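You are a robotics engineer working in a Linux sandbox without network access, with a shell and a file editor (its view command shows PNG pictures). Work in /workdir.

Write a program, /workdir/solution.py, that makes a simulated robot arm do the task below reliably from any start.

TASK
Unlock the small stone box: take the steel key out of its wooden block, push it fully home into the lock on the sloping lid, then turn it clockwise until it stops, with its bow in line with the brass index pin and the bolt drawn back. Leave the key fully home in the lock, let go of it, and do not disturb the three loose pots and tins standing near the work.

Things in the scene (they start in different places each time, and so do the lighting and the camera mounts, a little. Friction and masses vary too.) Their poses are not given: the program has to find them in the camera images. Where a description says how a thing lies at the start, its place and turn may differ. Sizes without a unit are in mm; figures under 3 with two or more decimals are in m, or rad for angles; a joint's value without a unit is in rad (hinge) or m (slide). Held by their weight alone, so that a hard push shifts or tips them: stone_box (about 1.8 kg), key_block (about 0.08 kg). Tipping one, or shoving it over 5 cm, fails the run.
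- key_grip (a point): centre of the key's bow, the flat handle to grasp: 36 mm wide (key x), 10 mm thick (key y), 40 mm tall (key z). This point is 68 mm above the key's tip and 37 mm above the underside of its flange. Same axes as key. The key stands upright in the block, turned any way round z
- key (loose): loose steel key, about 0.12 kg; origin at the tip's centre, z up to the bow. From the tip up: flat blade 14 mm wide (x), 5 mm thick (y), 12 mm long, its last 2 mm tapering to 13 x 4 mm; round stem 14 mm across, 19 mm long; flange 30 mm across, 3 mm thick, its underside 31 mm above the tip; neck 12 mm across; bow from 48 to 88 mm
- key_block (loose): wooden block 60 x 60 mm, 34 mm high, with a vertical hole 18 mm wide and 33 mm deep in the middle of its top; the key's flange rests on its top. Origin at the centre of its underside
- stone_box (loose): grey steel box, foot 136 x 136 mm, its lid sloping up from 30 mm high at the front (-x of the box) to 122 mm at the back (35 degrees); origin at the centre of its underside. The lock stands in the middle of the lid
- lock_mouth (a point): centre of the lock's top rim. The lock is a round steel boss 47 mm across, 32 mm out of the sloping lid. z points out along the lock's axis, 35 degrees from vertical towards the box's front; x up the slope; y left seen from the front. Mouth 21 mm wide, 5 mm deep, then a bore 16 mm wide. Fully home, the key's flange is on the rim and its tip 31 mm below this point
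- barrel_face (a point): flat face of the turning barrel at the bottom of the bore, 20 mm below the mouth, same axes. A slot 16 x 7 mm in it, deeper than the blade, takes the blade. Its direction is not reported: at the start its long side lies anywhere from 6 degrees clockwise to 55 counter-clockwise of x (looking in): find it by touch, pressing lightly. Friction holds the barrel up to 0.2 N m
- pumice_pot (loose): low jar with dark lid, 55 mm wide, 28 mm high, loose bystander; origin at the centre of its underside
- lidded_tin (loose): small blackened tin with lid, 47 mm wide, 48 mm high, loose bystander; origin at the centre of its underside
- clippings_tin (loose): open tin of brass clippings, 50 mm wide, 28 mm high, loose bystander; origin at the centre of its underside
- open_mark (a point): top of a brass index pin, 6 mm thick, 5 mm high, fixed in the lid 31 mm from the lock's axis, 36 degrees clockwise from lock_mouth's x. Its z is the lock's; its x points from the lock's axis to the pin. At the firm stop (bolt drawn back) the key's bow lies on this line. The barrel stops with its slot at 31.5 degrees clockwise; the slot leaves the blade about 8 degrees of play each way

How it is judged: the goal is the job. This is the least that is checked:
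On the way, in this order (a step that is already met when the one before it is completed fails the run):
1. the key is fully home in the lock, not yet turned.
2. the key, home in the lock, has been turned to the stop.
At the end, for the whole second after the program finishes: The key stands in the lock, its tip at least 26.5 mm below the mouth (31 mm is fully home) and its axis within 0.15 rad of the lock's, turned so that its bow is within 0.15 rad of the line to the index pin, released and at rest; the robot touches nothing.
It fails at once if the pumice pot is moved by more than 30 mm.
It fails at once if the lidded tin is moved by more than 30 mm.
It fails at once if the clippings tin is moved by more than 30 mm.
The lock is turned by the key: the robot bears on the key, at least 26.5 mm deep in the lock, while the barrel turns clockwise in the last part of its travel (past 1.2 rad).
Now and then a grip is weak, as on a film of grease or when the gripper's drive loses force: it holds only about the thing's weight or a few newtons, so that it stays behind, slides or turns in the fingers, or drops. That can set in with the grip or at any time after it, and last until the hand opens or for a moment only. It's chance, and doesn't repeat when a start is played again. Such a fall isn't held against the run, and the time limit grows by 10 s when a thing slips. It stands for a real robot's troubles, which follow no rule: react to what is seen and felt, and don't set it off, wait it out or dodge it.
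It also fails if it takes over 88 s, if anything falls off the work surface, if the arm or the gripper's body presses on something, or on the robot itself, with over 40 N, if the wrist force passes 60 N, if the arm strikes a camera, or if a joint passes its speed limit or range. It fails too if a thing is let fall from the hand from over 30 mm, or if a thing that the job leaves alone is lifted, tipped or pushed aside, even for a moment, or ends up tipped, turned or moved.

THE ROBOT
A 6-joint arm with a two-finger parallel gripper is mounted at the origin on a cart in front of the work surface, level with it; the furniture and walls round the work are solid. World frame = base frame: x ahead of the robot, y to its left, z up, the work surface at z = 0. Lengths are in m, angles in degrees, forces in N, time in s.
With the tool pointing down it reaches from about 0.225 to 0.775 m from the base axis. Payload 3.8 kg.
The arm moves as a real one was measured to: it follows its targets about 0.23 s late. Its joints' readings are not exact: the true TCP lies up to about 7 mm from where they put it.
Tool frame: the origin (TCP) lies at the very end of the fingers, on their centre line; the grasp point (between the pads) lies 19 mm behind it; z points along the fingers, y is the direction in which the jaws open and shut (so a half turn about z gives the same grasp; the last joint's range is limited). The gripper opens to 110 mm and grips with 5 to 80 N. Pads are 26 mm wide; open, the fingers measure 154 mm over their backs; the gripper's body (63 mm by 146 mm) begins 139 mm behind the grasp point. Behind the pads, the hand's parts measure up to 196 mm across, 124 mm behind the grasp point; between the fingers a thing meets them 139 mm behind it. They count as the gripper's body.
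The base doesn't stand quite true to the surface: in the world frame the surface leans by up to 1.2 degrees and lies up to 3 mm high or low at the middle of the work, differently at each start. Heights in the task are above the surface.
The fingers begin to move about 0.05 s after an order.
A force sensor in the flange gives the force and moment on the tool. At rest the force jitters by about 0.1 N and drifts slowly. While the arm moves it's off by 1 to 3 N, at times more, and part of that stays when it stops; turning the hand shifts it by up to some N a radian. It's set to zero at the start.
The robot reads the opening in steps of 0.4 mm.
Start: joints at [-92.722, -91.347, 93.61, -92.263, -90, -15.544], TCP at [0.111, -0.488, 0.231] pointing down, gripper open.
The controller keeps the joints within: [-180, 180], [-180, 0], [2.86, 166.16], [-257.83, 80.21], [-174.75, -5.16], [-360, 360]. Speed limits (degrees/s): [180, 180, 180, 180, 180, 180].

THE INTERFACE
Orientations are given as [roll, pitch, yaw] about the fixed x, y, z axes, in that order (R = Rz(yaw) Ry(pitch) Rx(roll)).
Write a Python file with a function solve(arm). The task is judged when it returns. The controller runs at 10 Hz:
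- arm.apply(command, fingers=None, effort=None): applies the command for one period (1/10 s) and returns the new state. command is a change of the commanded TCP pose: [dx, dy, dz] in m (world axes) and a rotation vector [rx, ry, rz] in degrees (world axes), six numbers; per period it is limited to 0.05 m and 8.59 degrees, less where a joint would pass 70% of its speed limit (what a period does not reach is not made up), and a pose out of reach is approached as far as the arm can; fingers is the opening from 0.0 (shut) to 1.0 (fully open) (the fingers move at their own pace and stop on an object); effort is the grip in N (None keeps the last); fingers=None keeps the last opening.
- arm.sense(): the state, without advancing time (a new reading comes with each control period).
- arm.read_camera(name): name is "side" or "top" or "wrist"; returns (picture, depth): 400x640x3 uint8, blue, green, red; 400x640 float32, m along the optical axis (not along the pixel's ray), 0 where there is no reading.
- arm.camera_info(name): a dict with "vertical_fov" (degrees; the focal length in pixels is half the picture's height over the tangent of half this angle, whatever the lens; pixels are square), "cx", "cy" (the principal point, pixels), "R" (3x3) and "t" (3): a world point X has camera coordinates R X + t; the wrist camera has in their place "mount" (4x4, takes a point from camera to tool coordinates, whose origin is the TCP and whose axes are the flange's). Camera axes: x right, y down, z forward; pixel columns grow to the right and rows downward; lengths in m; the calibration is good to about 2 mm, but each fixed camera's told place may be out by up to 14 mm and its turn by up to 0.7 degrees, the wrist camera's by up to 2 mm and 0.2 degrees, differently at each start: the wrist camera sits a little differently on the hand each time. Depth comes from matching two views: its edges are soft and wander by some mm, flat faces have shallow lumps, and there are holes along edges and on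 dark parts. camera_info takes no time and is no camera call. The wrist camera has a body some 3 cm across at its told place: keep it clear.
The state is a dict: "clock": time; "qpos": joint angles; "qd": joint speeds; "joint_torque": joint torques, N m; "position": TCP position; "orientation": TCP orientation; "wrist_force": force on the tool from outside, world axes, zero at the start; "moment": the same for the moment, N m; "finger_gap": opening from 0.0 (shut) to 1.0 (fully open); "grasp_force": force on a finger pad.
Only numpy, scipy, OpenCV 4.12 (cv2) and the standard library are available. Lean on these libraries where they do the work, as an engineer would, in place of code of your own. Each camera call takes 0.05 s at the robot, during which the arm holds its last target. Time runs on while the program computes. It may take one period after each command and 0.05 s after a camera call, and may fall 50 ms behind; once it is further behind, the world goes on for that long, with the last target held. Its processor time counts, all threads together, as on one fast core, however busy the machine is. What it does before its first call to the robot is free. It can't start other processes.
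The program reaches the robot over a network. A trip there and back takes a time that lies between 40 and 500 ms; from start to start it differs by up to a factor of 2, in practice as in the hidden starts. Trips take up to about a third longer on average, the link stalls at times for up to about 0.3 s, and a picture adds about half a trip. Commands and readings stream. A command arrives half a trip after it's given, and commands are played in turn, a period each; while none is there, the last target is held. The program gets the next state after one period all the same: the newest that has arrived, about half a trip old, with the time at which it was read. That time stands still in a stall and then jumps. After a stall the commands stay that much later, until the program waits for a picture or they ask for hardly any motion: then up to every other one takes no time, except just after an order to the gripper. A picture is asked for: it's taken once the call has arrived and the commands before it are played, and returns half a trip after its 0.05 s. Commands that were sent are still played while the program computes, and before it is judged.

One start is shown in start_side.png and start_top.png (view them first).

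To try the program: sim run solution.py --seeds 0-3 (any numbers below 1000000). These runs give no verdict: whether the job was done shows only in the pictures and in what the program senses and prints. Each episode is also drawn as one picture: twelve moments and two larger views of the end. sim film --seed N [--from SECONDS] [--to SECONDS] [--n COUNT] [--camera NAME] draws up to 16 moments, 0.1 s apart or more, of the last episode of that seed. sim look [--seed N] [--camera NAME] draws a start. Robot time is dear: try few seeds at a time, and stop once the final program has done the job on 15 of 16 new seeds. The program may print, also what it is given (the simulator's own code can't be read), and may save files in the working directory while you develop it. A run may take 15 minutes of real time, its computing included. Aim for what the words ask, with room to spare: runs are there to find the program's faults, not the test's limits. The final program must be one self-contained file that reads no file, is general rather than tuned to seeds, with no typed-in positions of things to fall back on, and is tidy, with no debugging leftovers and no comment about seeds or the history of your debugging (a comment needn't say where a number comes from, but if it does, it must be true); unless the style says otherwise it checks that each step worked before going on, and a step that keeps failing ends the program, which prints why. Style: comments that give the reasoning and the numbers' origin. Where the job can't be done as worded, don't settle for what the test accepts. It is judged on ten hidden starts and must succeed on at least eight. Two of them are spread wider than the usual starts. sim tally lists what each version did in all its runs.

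View /workdir/start_side.png

View /workdir/start_top.png

```bash
cd /workdir; ls -la; sim --help; sim run --help; sim look --help; nproc; python3 -V; python3 -c "import matplotlib; print(matplotlib.__version__)"
```

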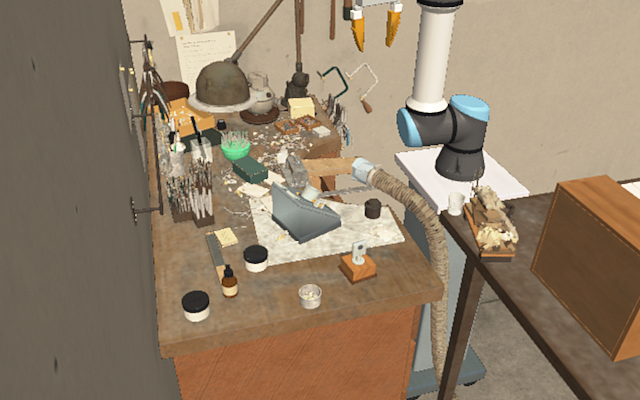

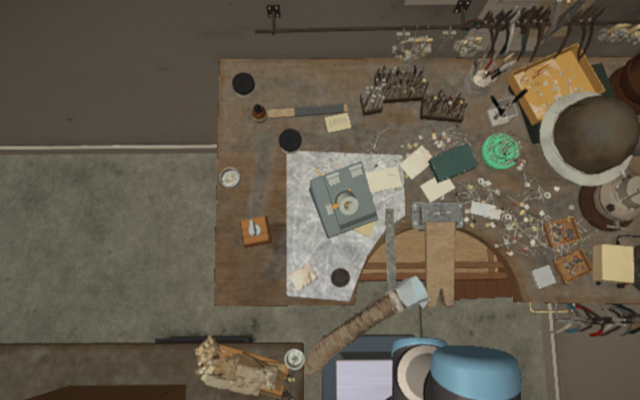

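```text
total 708
drwxr-xr-x  3 agent agent   4096 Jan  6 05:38 .
drwxr-xr-x 23 root  root    4096 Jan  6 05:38 ..
drwxr-xr-x  2 agent agent   4096 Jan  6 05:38 pics
-rw-r--r--  1 agent agent 383144 Jan  1  1970 start_side.png
-rw-r--r--  1 agent agent 325865 Jan  1  1970 start_top.png
usage: sim [-h] {run,look,film,tally} ...

positional arguments:
  {run,look,film,tally}

options:
  -h, --help            show this help message and exit
usage: sim run [-h] [--seeds SEEDS] [--film] program

positional arguments:
  program

options:
  -h, --help     show this help message and exit
  --seeds SEEDS
  --film
usage: sim look [-h] [--seed SEED] [--camera CAMERA]

options:
  -h, --help       show this help message and exit
  --seed SEED
  --camera CAMERA
4
Python 3.13.15
Traceback (most recent call last):
  File "<string>", line 1, in <module>
    import matplotlib; print(matplotlib.__version__)
    ^^^^^^^^^^^^^^^^^
ModuleNotFoundError: No module named 'matplotlib'
```

```bash
cd /workdir; for s in 1 2 3 4 5 6; do sim look --seed $s --camera top; done; sim look --seed 1 --camera wrist; ls pics
mkdir -p dev; cat > dev/p0.py <<'E'
import numpy as np, pickle, time
def solve(arm):
    d={'s':arm.sense()}
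    print(d['s'])
    for c in ['top','side','wrist']:
        d[c]=(arm.camera_info(c),)+tuple(arm.read_camera(c)); print(c,d[c][0],arm.sense()['clock'])
    pickle.dump(d,open('/workdir/dev/p0_%d.pkl'%(time.time()*1000),'wb'))
E
sim run dev/p0.py --seeds 0; ls dev
```

```text
picture: /workdir/pics/look_1.png
picture: /workdir/pics/look_2.png
picture: /workdir/pics/look_3.png
picture: /workdir/pics/look_4.png
picture: /workdir/pics/look_5.png
picture: /workdir/pics/look_6.png
picture: /workdir/pics/look_7.png
look_1.png
look_2.png
look_3.png
look_4.png
look_5.png
look_6.png
look_7.png
seed 0: ran (2.7 s)
  peaks (forces smoothed over 0.04 s; joint_speed as a share of its limit): {'wrist_N': 0.02, 'joint_speed': 0.0}
  printed:
    {'clock': 0.0, 'qpos': array([-92.72221835, -91.34711964,  93.61053212, -92.26293538,
           -90.00021046, -15.5454909 ]), 'qd': array([ 0.05874165, -0.02280107, -0.09160533, -0.0058664 , -0.07736239,
           -0.00348944]), 'joint_torque': array([-1.49309570e-01, -2.29704876e+01, -2.46286726e+01, -2.86688241e+00,
           -2.08434344e-02,  1.56353314e-03]), 'position': array([ 0.11096978, -0.48752031,  0.23110016]), 'orientation': array([-1.79999925e+02, -5.16041041e-04,  1.02823273e+02]), 'wrist_force': array([0., 0., 0.]), 'moment': array([-3.88565022e-05, -5.46723400e-04,  3.30718670e-04]), 'grasp_force': 0.0, 'finger_gap': 0.9990588235294118}
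    top {'vertical_fov': 39.69219011495276, 'cx': 312.43969843254933, 'cy': 202.90421658512628, 'R': array([[-0.00310457, -0.99995137, -0.00936091],
           [-0.98316323,  0.00476246, -0.18266739],
           [ 0.18270308,  0.0086362 , -0.9831302 ]]), 't': array([0.22983311, 0.541176  , 1.30643008])} 0.3167
    side {'vertical_fov': 40.90052694161764, 'cx': 320.9608055184188, 'cy': 204.92859780563907, 'R': array([[-9.61106381e-01,  2.76178375e-01, -1.69921564e-04],
           [ 1.60856790e-01,  5.59284569e-01, -8.13219444e-01],
           [-2.24498590e-01, -7.81617730e-01, -5.81957135e-01]]), 't': array([ 0.43533806, -0.12429283,  1.64723783])} 0.8083
    wrist {'vertical_fov': 63.740480251847735, 'cx': 320.6809119559336, 'cy': 198.50341556803014, 'mount': array([[-5.58104547e-04,  9.76706093e-01,  2.14580747e-01,
            -7.23697603e-02],
           [-9.99999796e-01, -4.78624200e-04, -4.22355045e-04,
             2.21063101e-02],
           [-3.09813207e-04, -2.14580939e-01,  9.76706161e-01,
            -2.20552521e-01],
           [ 0.00000000e+00,  0.00000000e+00,  0.00000000e+00,
             1.00000000e+00]])} 1.2333
1 run
p0.py
p0_1799214580092.pkl
```

```bash
cd /workdir; python3 -c "
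import cv2,numpy as np
im=[cv2.imread(f'pics/look_{i}.png') for i in range(1,8)];print(im[0].shape)
im.append(im[0]*0)
cv2.imwrite('dev/m.png',np.vstack([np.hstack(im[i:i+2]) for i in (0,2,4,6)]))
"
cat > dev/v0.py <<'E'
import pickle,glob,numpy as np,cv2
d=pickle.load(open(sorted(glob.glob('dev/p0_*.pkl'))[-1],'rb'))
out=[]
for c in ['top','side']:
    info,im,dep=d[c]
    f=200/np.tan(np.radians(info['vertical_fov']/2))
    v,u=np.mgrid[:400,:640]
    P=np.dstack([(u-info['cx'])/f*dep,(v-info['cy'])/f*dep,dep])
    W=(P-info['t'])@info['R']
    print(c,-info['R'].T@info['t'])
    h=cv2.applyColorMap(np.clip((W[...,2]+.02)/.2*255,0,255).astype('u1'),cv2.COLORMAP_TURBO);h[dep==0]=0
    out.append(np.hstack([im,h]))
    if c=='top':
        for p in [(347,203),(255,230),(230,176),(290,139),(340,277),(222,300),(222,62),(400,150),(410,290),(350,330),(440,215),(580,130)]: print(p,W[p[1],p[0]])
cv2.imwrite('dev/v.png',cv2.resize(np.vstack(out),None,fx=1.5,fy=1.5))
E
python3 dev/v0.py
```

View /workdir/dev/m.png

View /workdir/dev/v.png

```text
(400, 640, 3)
top [0.29408908 0.21596201 1.38539752]
(347, 203) [0.5489655  0.14085839 0.01030574]
(255, 230) [0.48185068 0.37252033 0.00644572]
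(230, 176) [0.62115102 0.43859189 0.00736468]
(290, 139) [0.71804219 0.28549337 0.00898797]
(340, 277) [0.3640325  0.16056138 0.00519309]
(222, 300) [0.30894689 0.45057174 0.0082301 ]
(222, 62) [ 0.95208966  0.47512952 -0.03499501]
(400, 150) [0.66487287 0.01473901 0.08645482]
(410, 290) [ 0.33013931 -0.00153991  0.06280417]
(350, 330) [0.23769799 0.13984927 0.04062886]
(440, 215) [ 0.50981337 -0.0816348   0.05596483]
(580, 130) [ 0.67547239 -0.36715004  0.20201151]
side [0.8082021  1.2367944  0.85761844]
```

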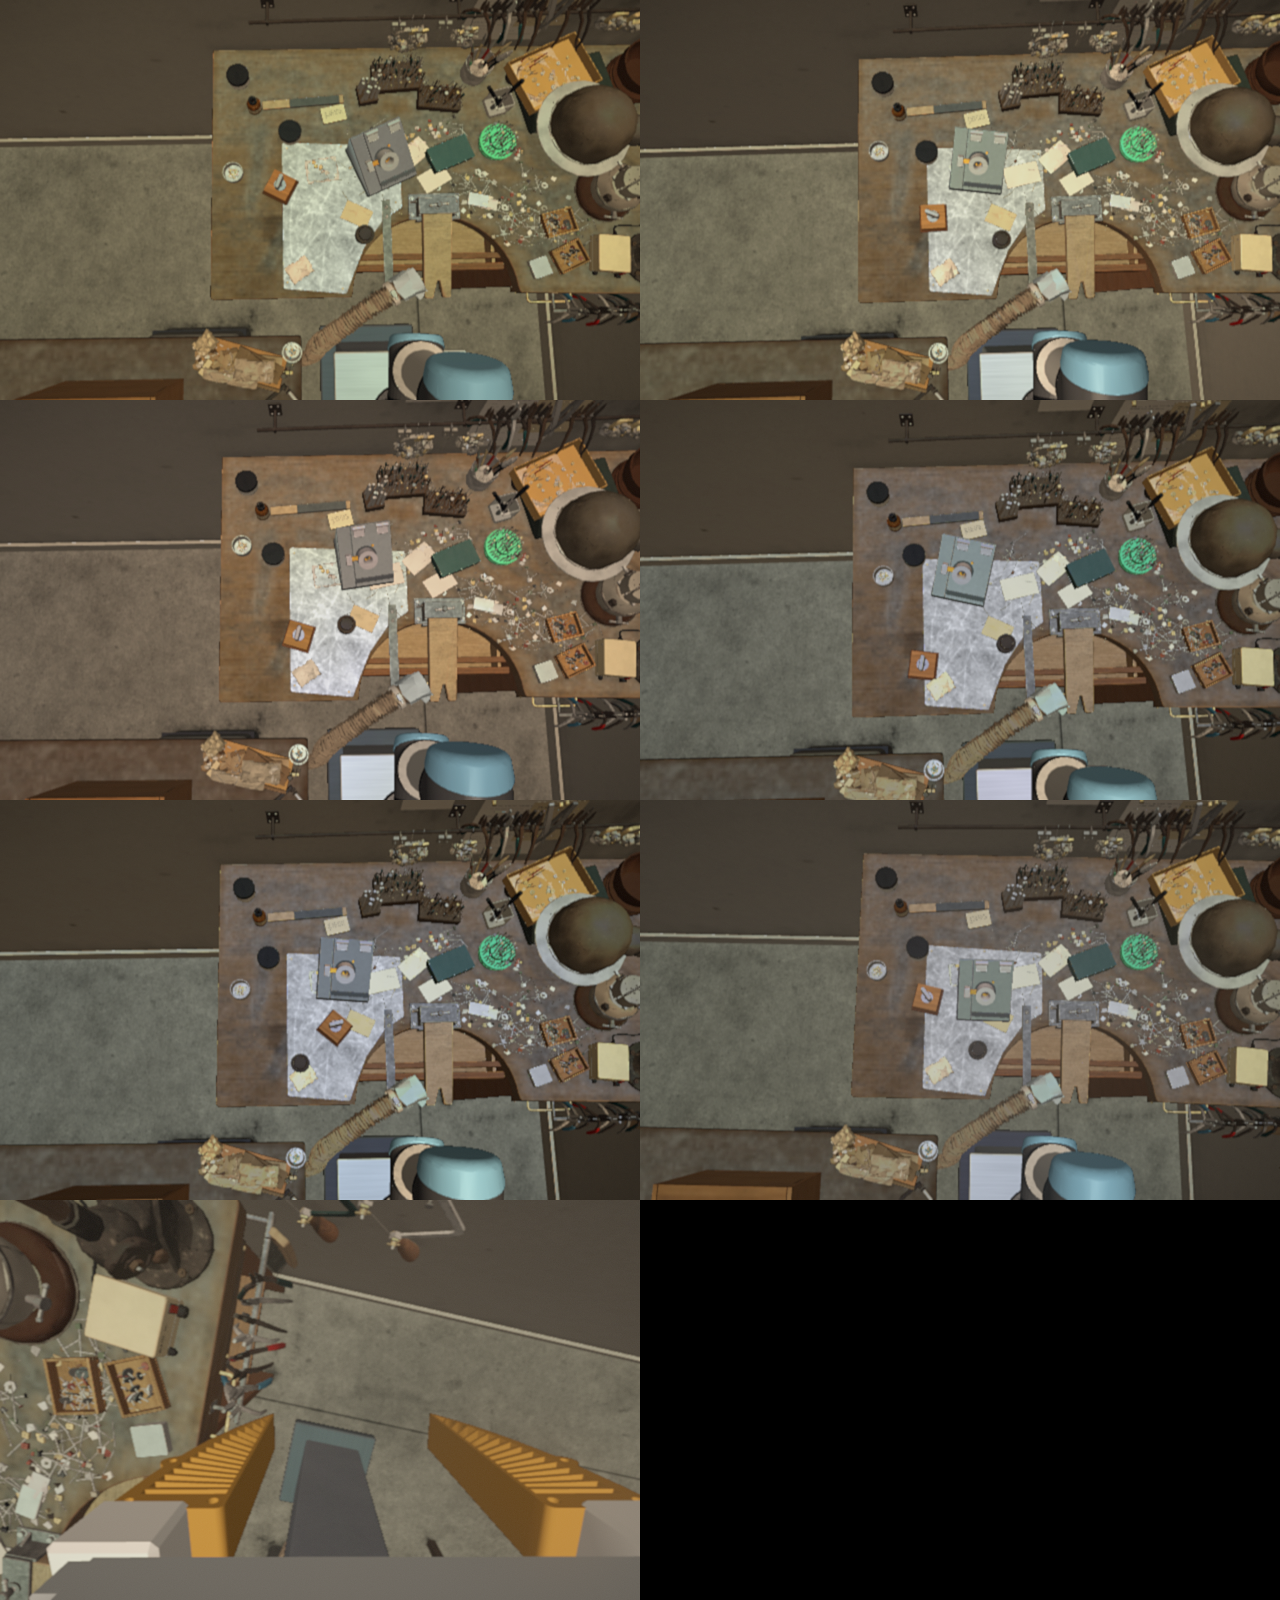

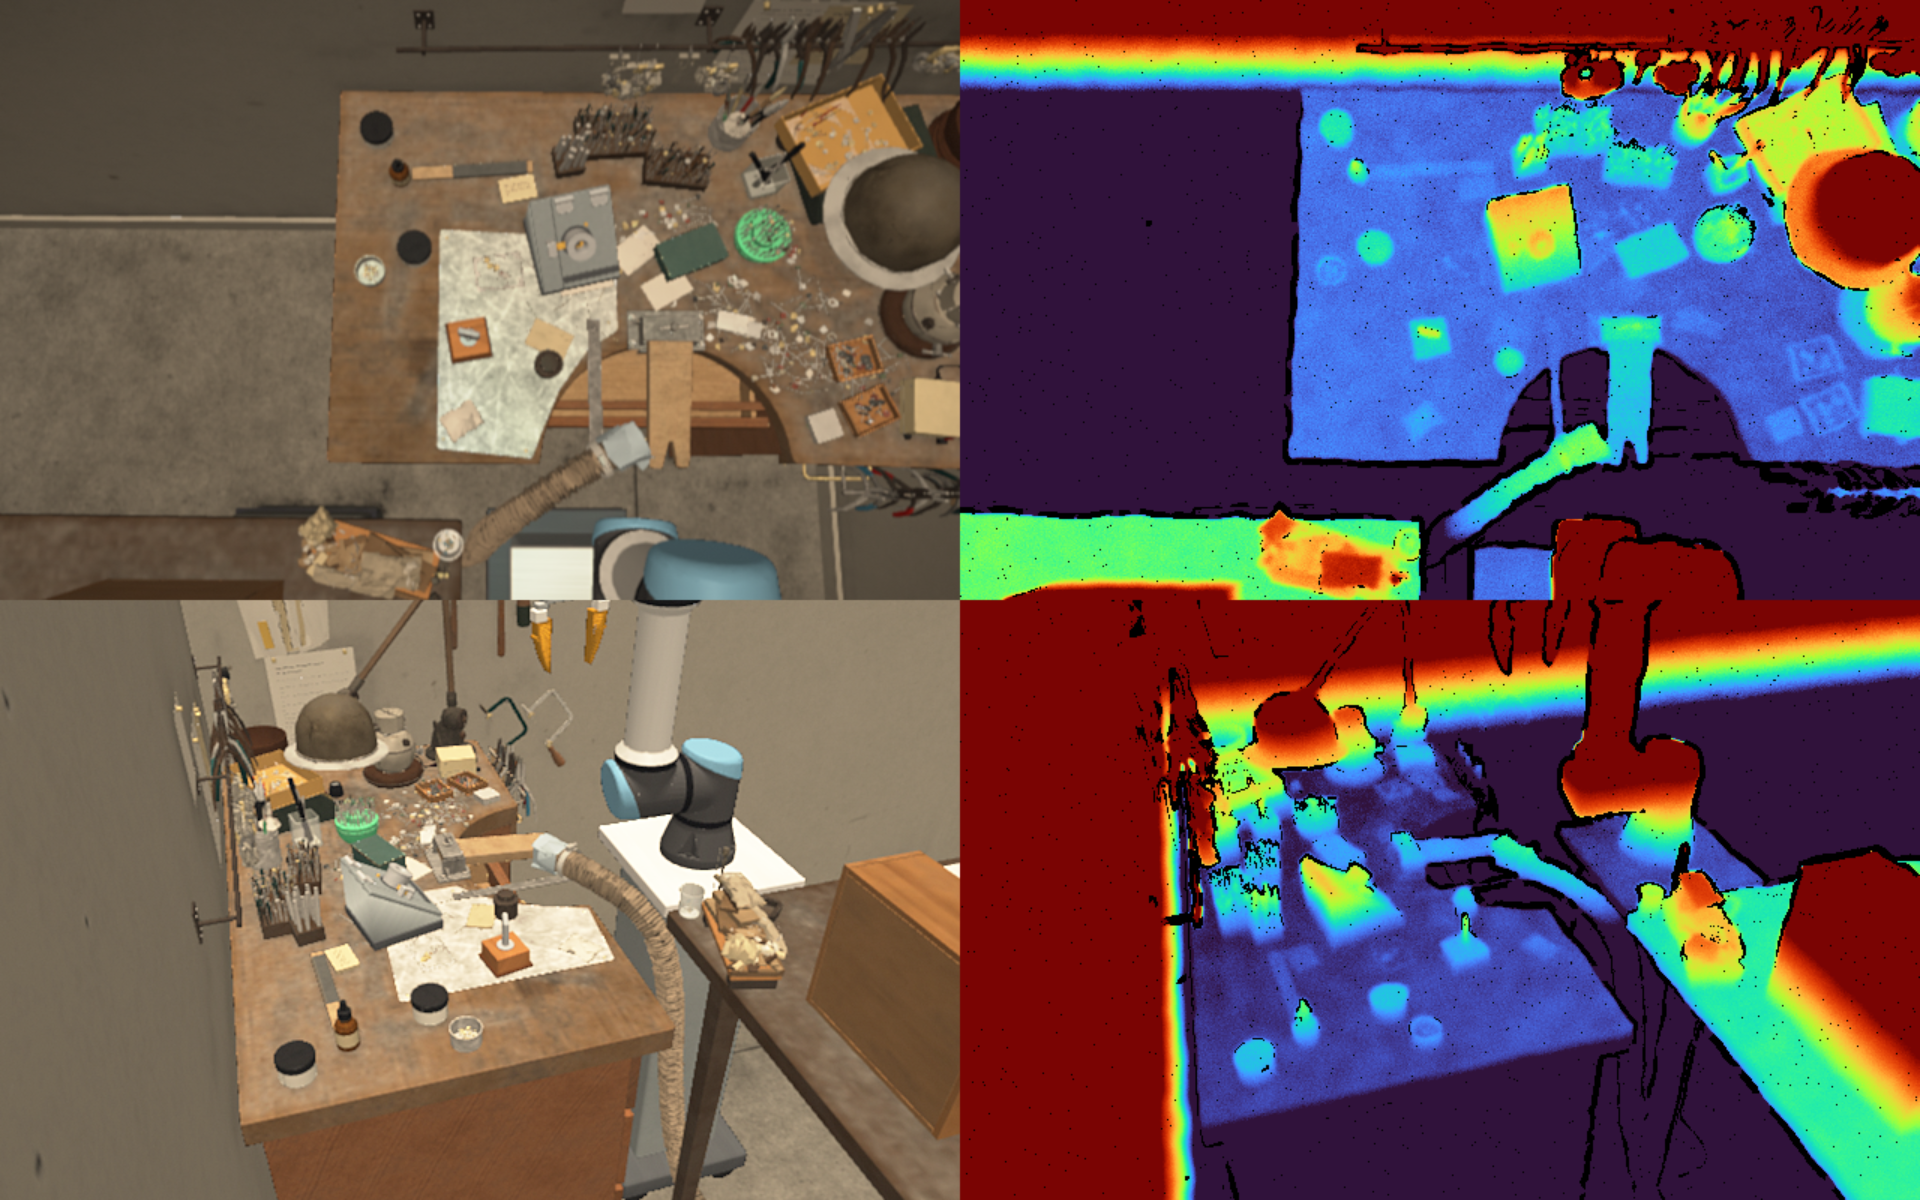

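```bash
cd /workdir; cat > dev/base.py <<'E'
import numpy as np, cv2
from scipy import ndimage, optimize
from scipy.spatial.transform import Rotation as Rot
MM=1e-3
SLOPE=np.radians(35)
def pose(R=np.eye(3),p=(0,0,0)):
    T=np.eye(4);T[:3,:3]=R;T[:3,3]=p;return T
def shift(x=0,y=0,z=0): return pose(p=(x,y,z))
def turn(ax,deg): return pose(Rot.from_euler(ax,deg,degrees=True).as_matrix())
def carry(T,P): return np.asarray(P)@T[:3,:3].T+T[:3,3]
inv=np.linalg.inv
def tcp(s): return pose(Rot.from_euler('xyz',s['orientation'],degrees=True).as_matrix(),s['position'])
class View:
    def __init__(s,info,im,dep,tool=None):
        s.im=im;s.dep=dep;s.f=200/np.tan(np.radians(info['vertical_fov']/2));s.c=np.array([info['cx'],info['cy']])
        s.tool=tool
        s.T=tool@info['mount'] if 'mount' in info else inv(pose(info['R'],info['t']))
    def cloud(s):
        v,u=np.nonzero(s.dep>0);d=s.dep[v,u]
        return carry(s.T,np.c_[(u-s.c[0])/s.f*d,(v-s.c[1])/s.f*d,d]),s.im[v,u]
    def project(s,P):
        C=carry(inv(s.T),P);return C[...,:2]/C[...,2:]*s.f+s.c
def survey(view,dbg=False):
    P,col=view.cloud()
    lo=np.array([.25,-.2]);hi=np.array([.85,.55]);cell=.004
    k=np.all((P[:,:2]>lo)&(P[:,:2]<hi),1)&(P[:,2]>-.05);P=P[k];col=col[k].astype(float)
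    A=np.c_[P[:,:2],np.ones(len(P))];pl=np.array([0,0,np.median(P[:,2])])
    for tol in (.02,.01,.005,.004):
        k=np.abs(P[:,2]-A@pl)<tol;pl=np.linalg.lstsq(A[k][::5],P[k,2][::5],rcond=None)[0]
    h=P[:,2]-A@pl
    shape=tuple(np.ceil((hi-lo)/cell).astype(int));ij=((P[:,:2]-lo)/cell).astype(int)
    o=np.argsort(h);H=np.zeros(shape,'f4');V=H.copy();O=H.copy()
    H[ij[o,0],ij[o,1]]=h[o];V[ij[:,0],ij[:,1]]=1
    O[ij[o,0],ij[o,1]]=((col[:,2]-col[:,0])/(col[:,2]+col[:,0]+1))[o]
    corr=lambda a,b:cv2.filter2D(a.astype('f4'),-1,b.astype('f4'),borderType=cv2.BORDER_CONSTANT)
    gx,gy=np.mgrid[-24:25,-24:25]*cell
    best=(1e9,)
    for yaw in range(-90,91,6):
        c,s=np.cos(np.radians(yaw)),np.sin(np.radians(yaw));x=c*gx+s*gy;y=-s*gx+c*gy
        M=(abs(x)<.064)&(abs(y)<.064)&(np.hypot(x+.012,y)>.032);Tm=(.076+x*np.tan(SLOPE))*M
        n=corr(V,M);e=(corr(H*H,M)-2*corr(H,Tm)+corr(V,Tm*Tm))/np.maximum(n,1);e[n<.7*M.sum()]=1
        i=np.unravel_index(e.argmin(),shape)
        if e[i]<best[0]:best=(e[i],lo+(np.array(i)+.5)*cell,yaw)
    box=shift(*best[1],pl@[*best[1],1])@turn('z',best[2])
    r=np.hypot(gx,gy);ring=(r>.016)&(r<.030);out=(r>.048)&(r<.058)
    wood=(abs(H-.034)<.012)&(O>.3)
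    sc=corr(wood,ring/ring.sum())-corr(H>.02,out/out.sum())*.5+.5*corr(H>.045,(r<.008)/(r<.008).sum())
    i=np.unravel_index(sc.argmax(),shape);xy=lo+(np.array(i)+.5)*cell
    print('box rms',best[0]**.5,best[1:],'key',sc[i],xy,pl)
    return box,np.array([*xy,pl@[*xy,1]])
E
cat > dev/p1_tail.py <<'E'
import pickle,time
def solve(arm):
    log=[];shots=[]
    st={'cmd':tcp(arm.sense())}
    def step(T,**k):
        c=st['cmd'];s=arm.apply(np.r_[T[:3,3]-c[:3,3],Rot.from_matrix(T[:3,:3]@c[:3,:3].T).as_rotvec(degrees=True)],**k);st['cmd']=T;log.append((T,s));return s
    def move(T,v=.3,w=60):
        c=st['cmd'];rv=Rot.from_matrix(T[:3,:3]@c[:3,:3].T).as_rotvec()
        cyl=lambda p:np.array([np.hypot(p[0],p[1]),np.arctan2(p[1],p[0]),p[2]])
        a,b=cyl(c[:3,3]),cyl(T[:3,3])
        n=int(max(4,15.7*np.linalg.norm(T[:3,3]-c[:3,3])/v,15.7*np.degrees(np.linalg.norm(rv))/w))
        for i in range(1,n+1):
            u=.5-.5*np.cos(np.pi*i/n);q=a+(b-a)*u
            step(pose(Rot.from_rotvec(rv*u).as_matrix()@c[:3,:3],[q[0]*np.cos(q[1]),q[0]*np.sin(q[1]),q[2]]))
    def wait(n,**k):
        for i in range(n): s=step(st['cmd'],**k)
        return s
    def shot(name):
        wait(9);im,d=arm.read_camera('wrist');s=arm.sense();shots.append((name,arm.camera_info('wrist'),im,d,tcp(s)))
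        print(name,s['clock'],np.round((s['position']-st['cmd'][:3,3])*1e3,2),s['wrist_force'].round(2),s['qpos'].round(0),s['finger_gap'],s['grasp_force'])
    top=(arm.camera_info('top'),*arm.read_camera('top'))
    box,key=survey(View(*top))
    box[2,3]=0;key[2]=0
    lock=box@shift(z=.076)@turn('y',-35)@shift(z=.032)
    flip=turn('y',180)
    move(lock@shift(z=.15)@flip,v=.38)
    move(lock@shift(z=.06)@flip);shot('lock0')
    move(lock@shift(-.072,-.022,.03)@flip);shot('lock1')
    move(lock@shift(z=.1)@flip)
    move(shift(*key)@shift(z=.16)@flip)
    move(shift(*key)@shift(z=.105)@flip);shot('key0')
    move(shift(*key)@shift(z=.105)@turn('z',70)@flip);shot('key1')
    pickle.dump(dict(log=log,shots=shots,top=top,lock=lock,key=key),open('/workdir/dev/p1_%d.pkl'%(time.time()*1000),'wb'))
E
cat dev/base.py dev/p1_tail.py > dev/p1.py
cd dev; python3 -c "
from base import *
import pickle,glob,time
d=pickle.load(open(glob.glob('p0_*')[0],'rb'));t=time.time();print(survey(View(*d['top'])),time.time()-t)"
```

```text
box rms 0.005588347 (array([0.644, 0.054]), 12) key 1.3359375 [0.492 0.226] [-0.00313231  0.00652439  0.00770949]
(array([[ 0.9781476 , -0.20791169,  0.        ,  0.644     ],
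       [ 0.20791169,  0.9781476 ,  0.        ,  0.054     ],
       [ 0.        ,  0.        ,  1.        ,  0.00604461],
       [ 0.        ,  0.        ,  0.        ,  1.        ]]), array([0.492     , 0.226     , 0.00764291])) 0.3148767948150635
```

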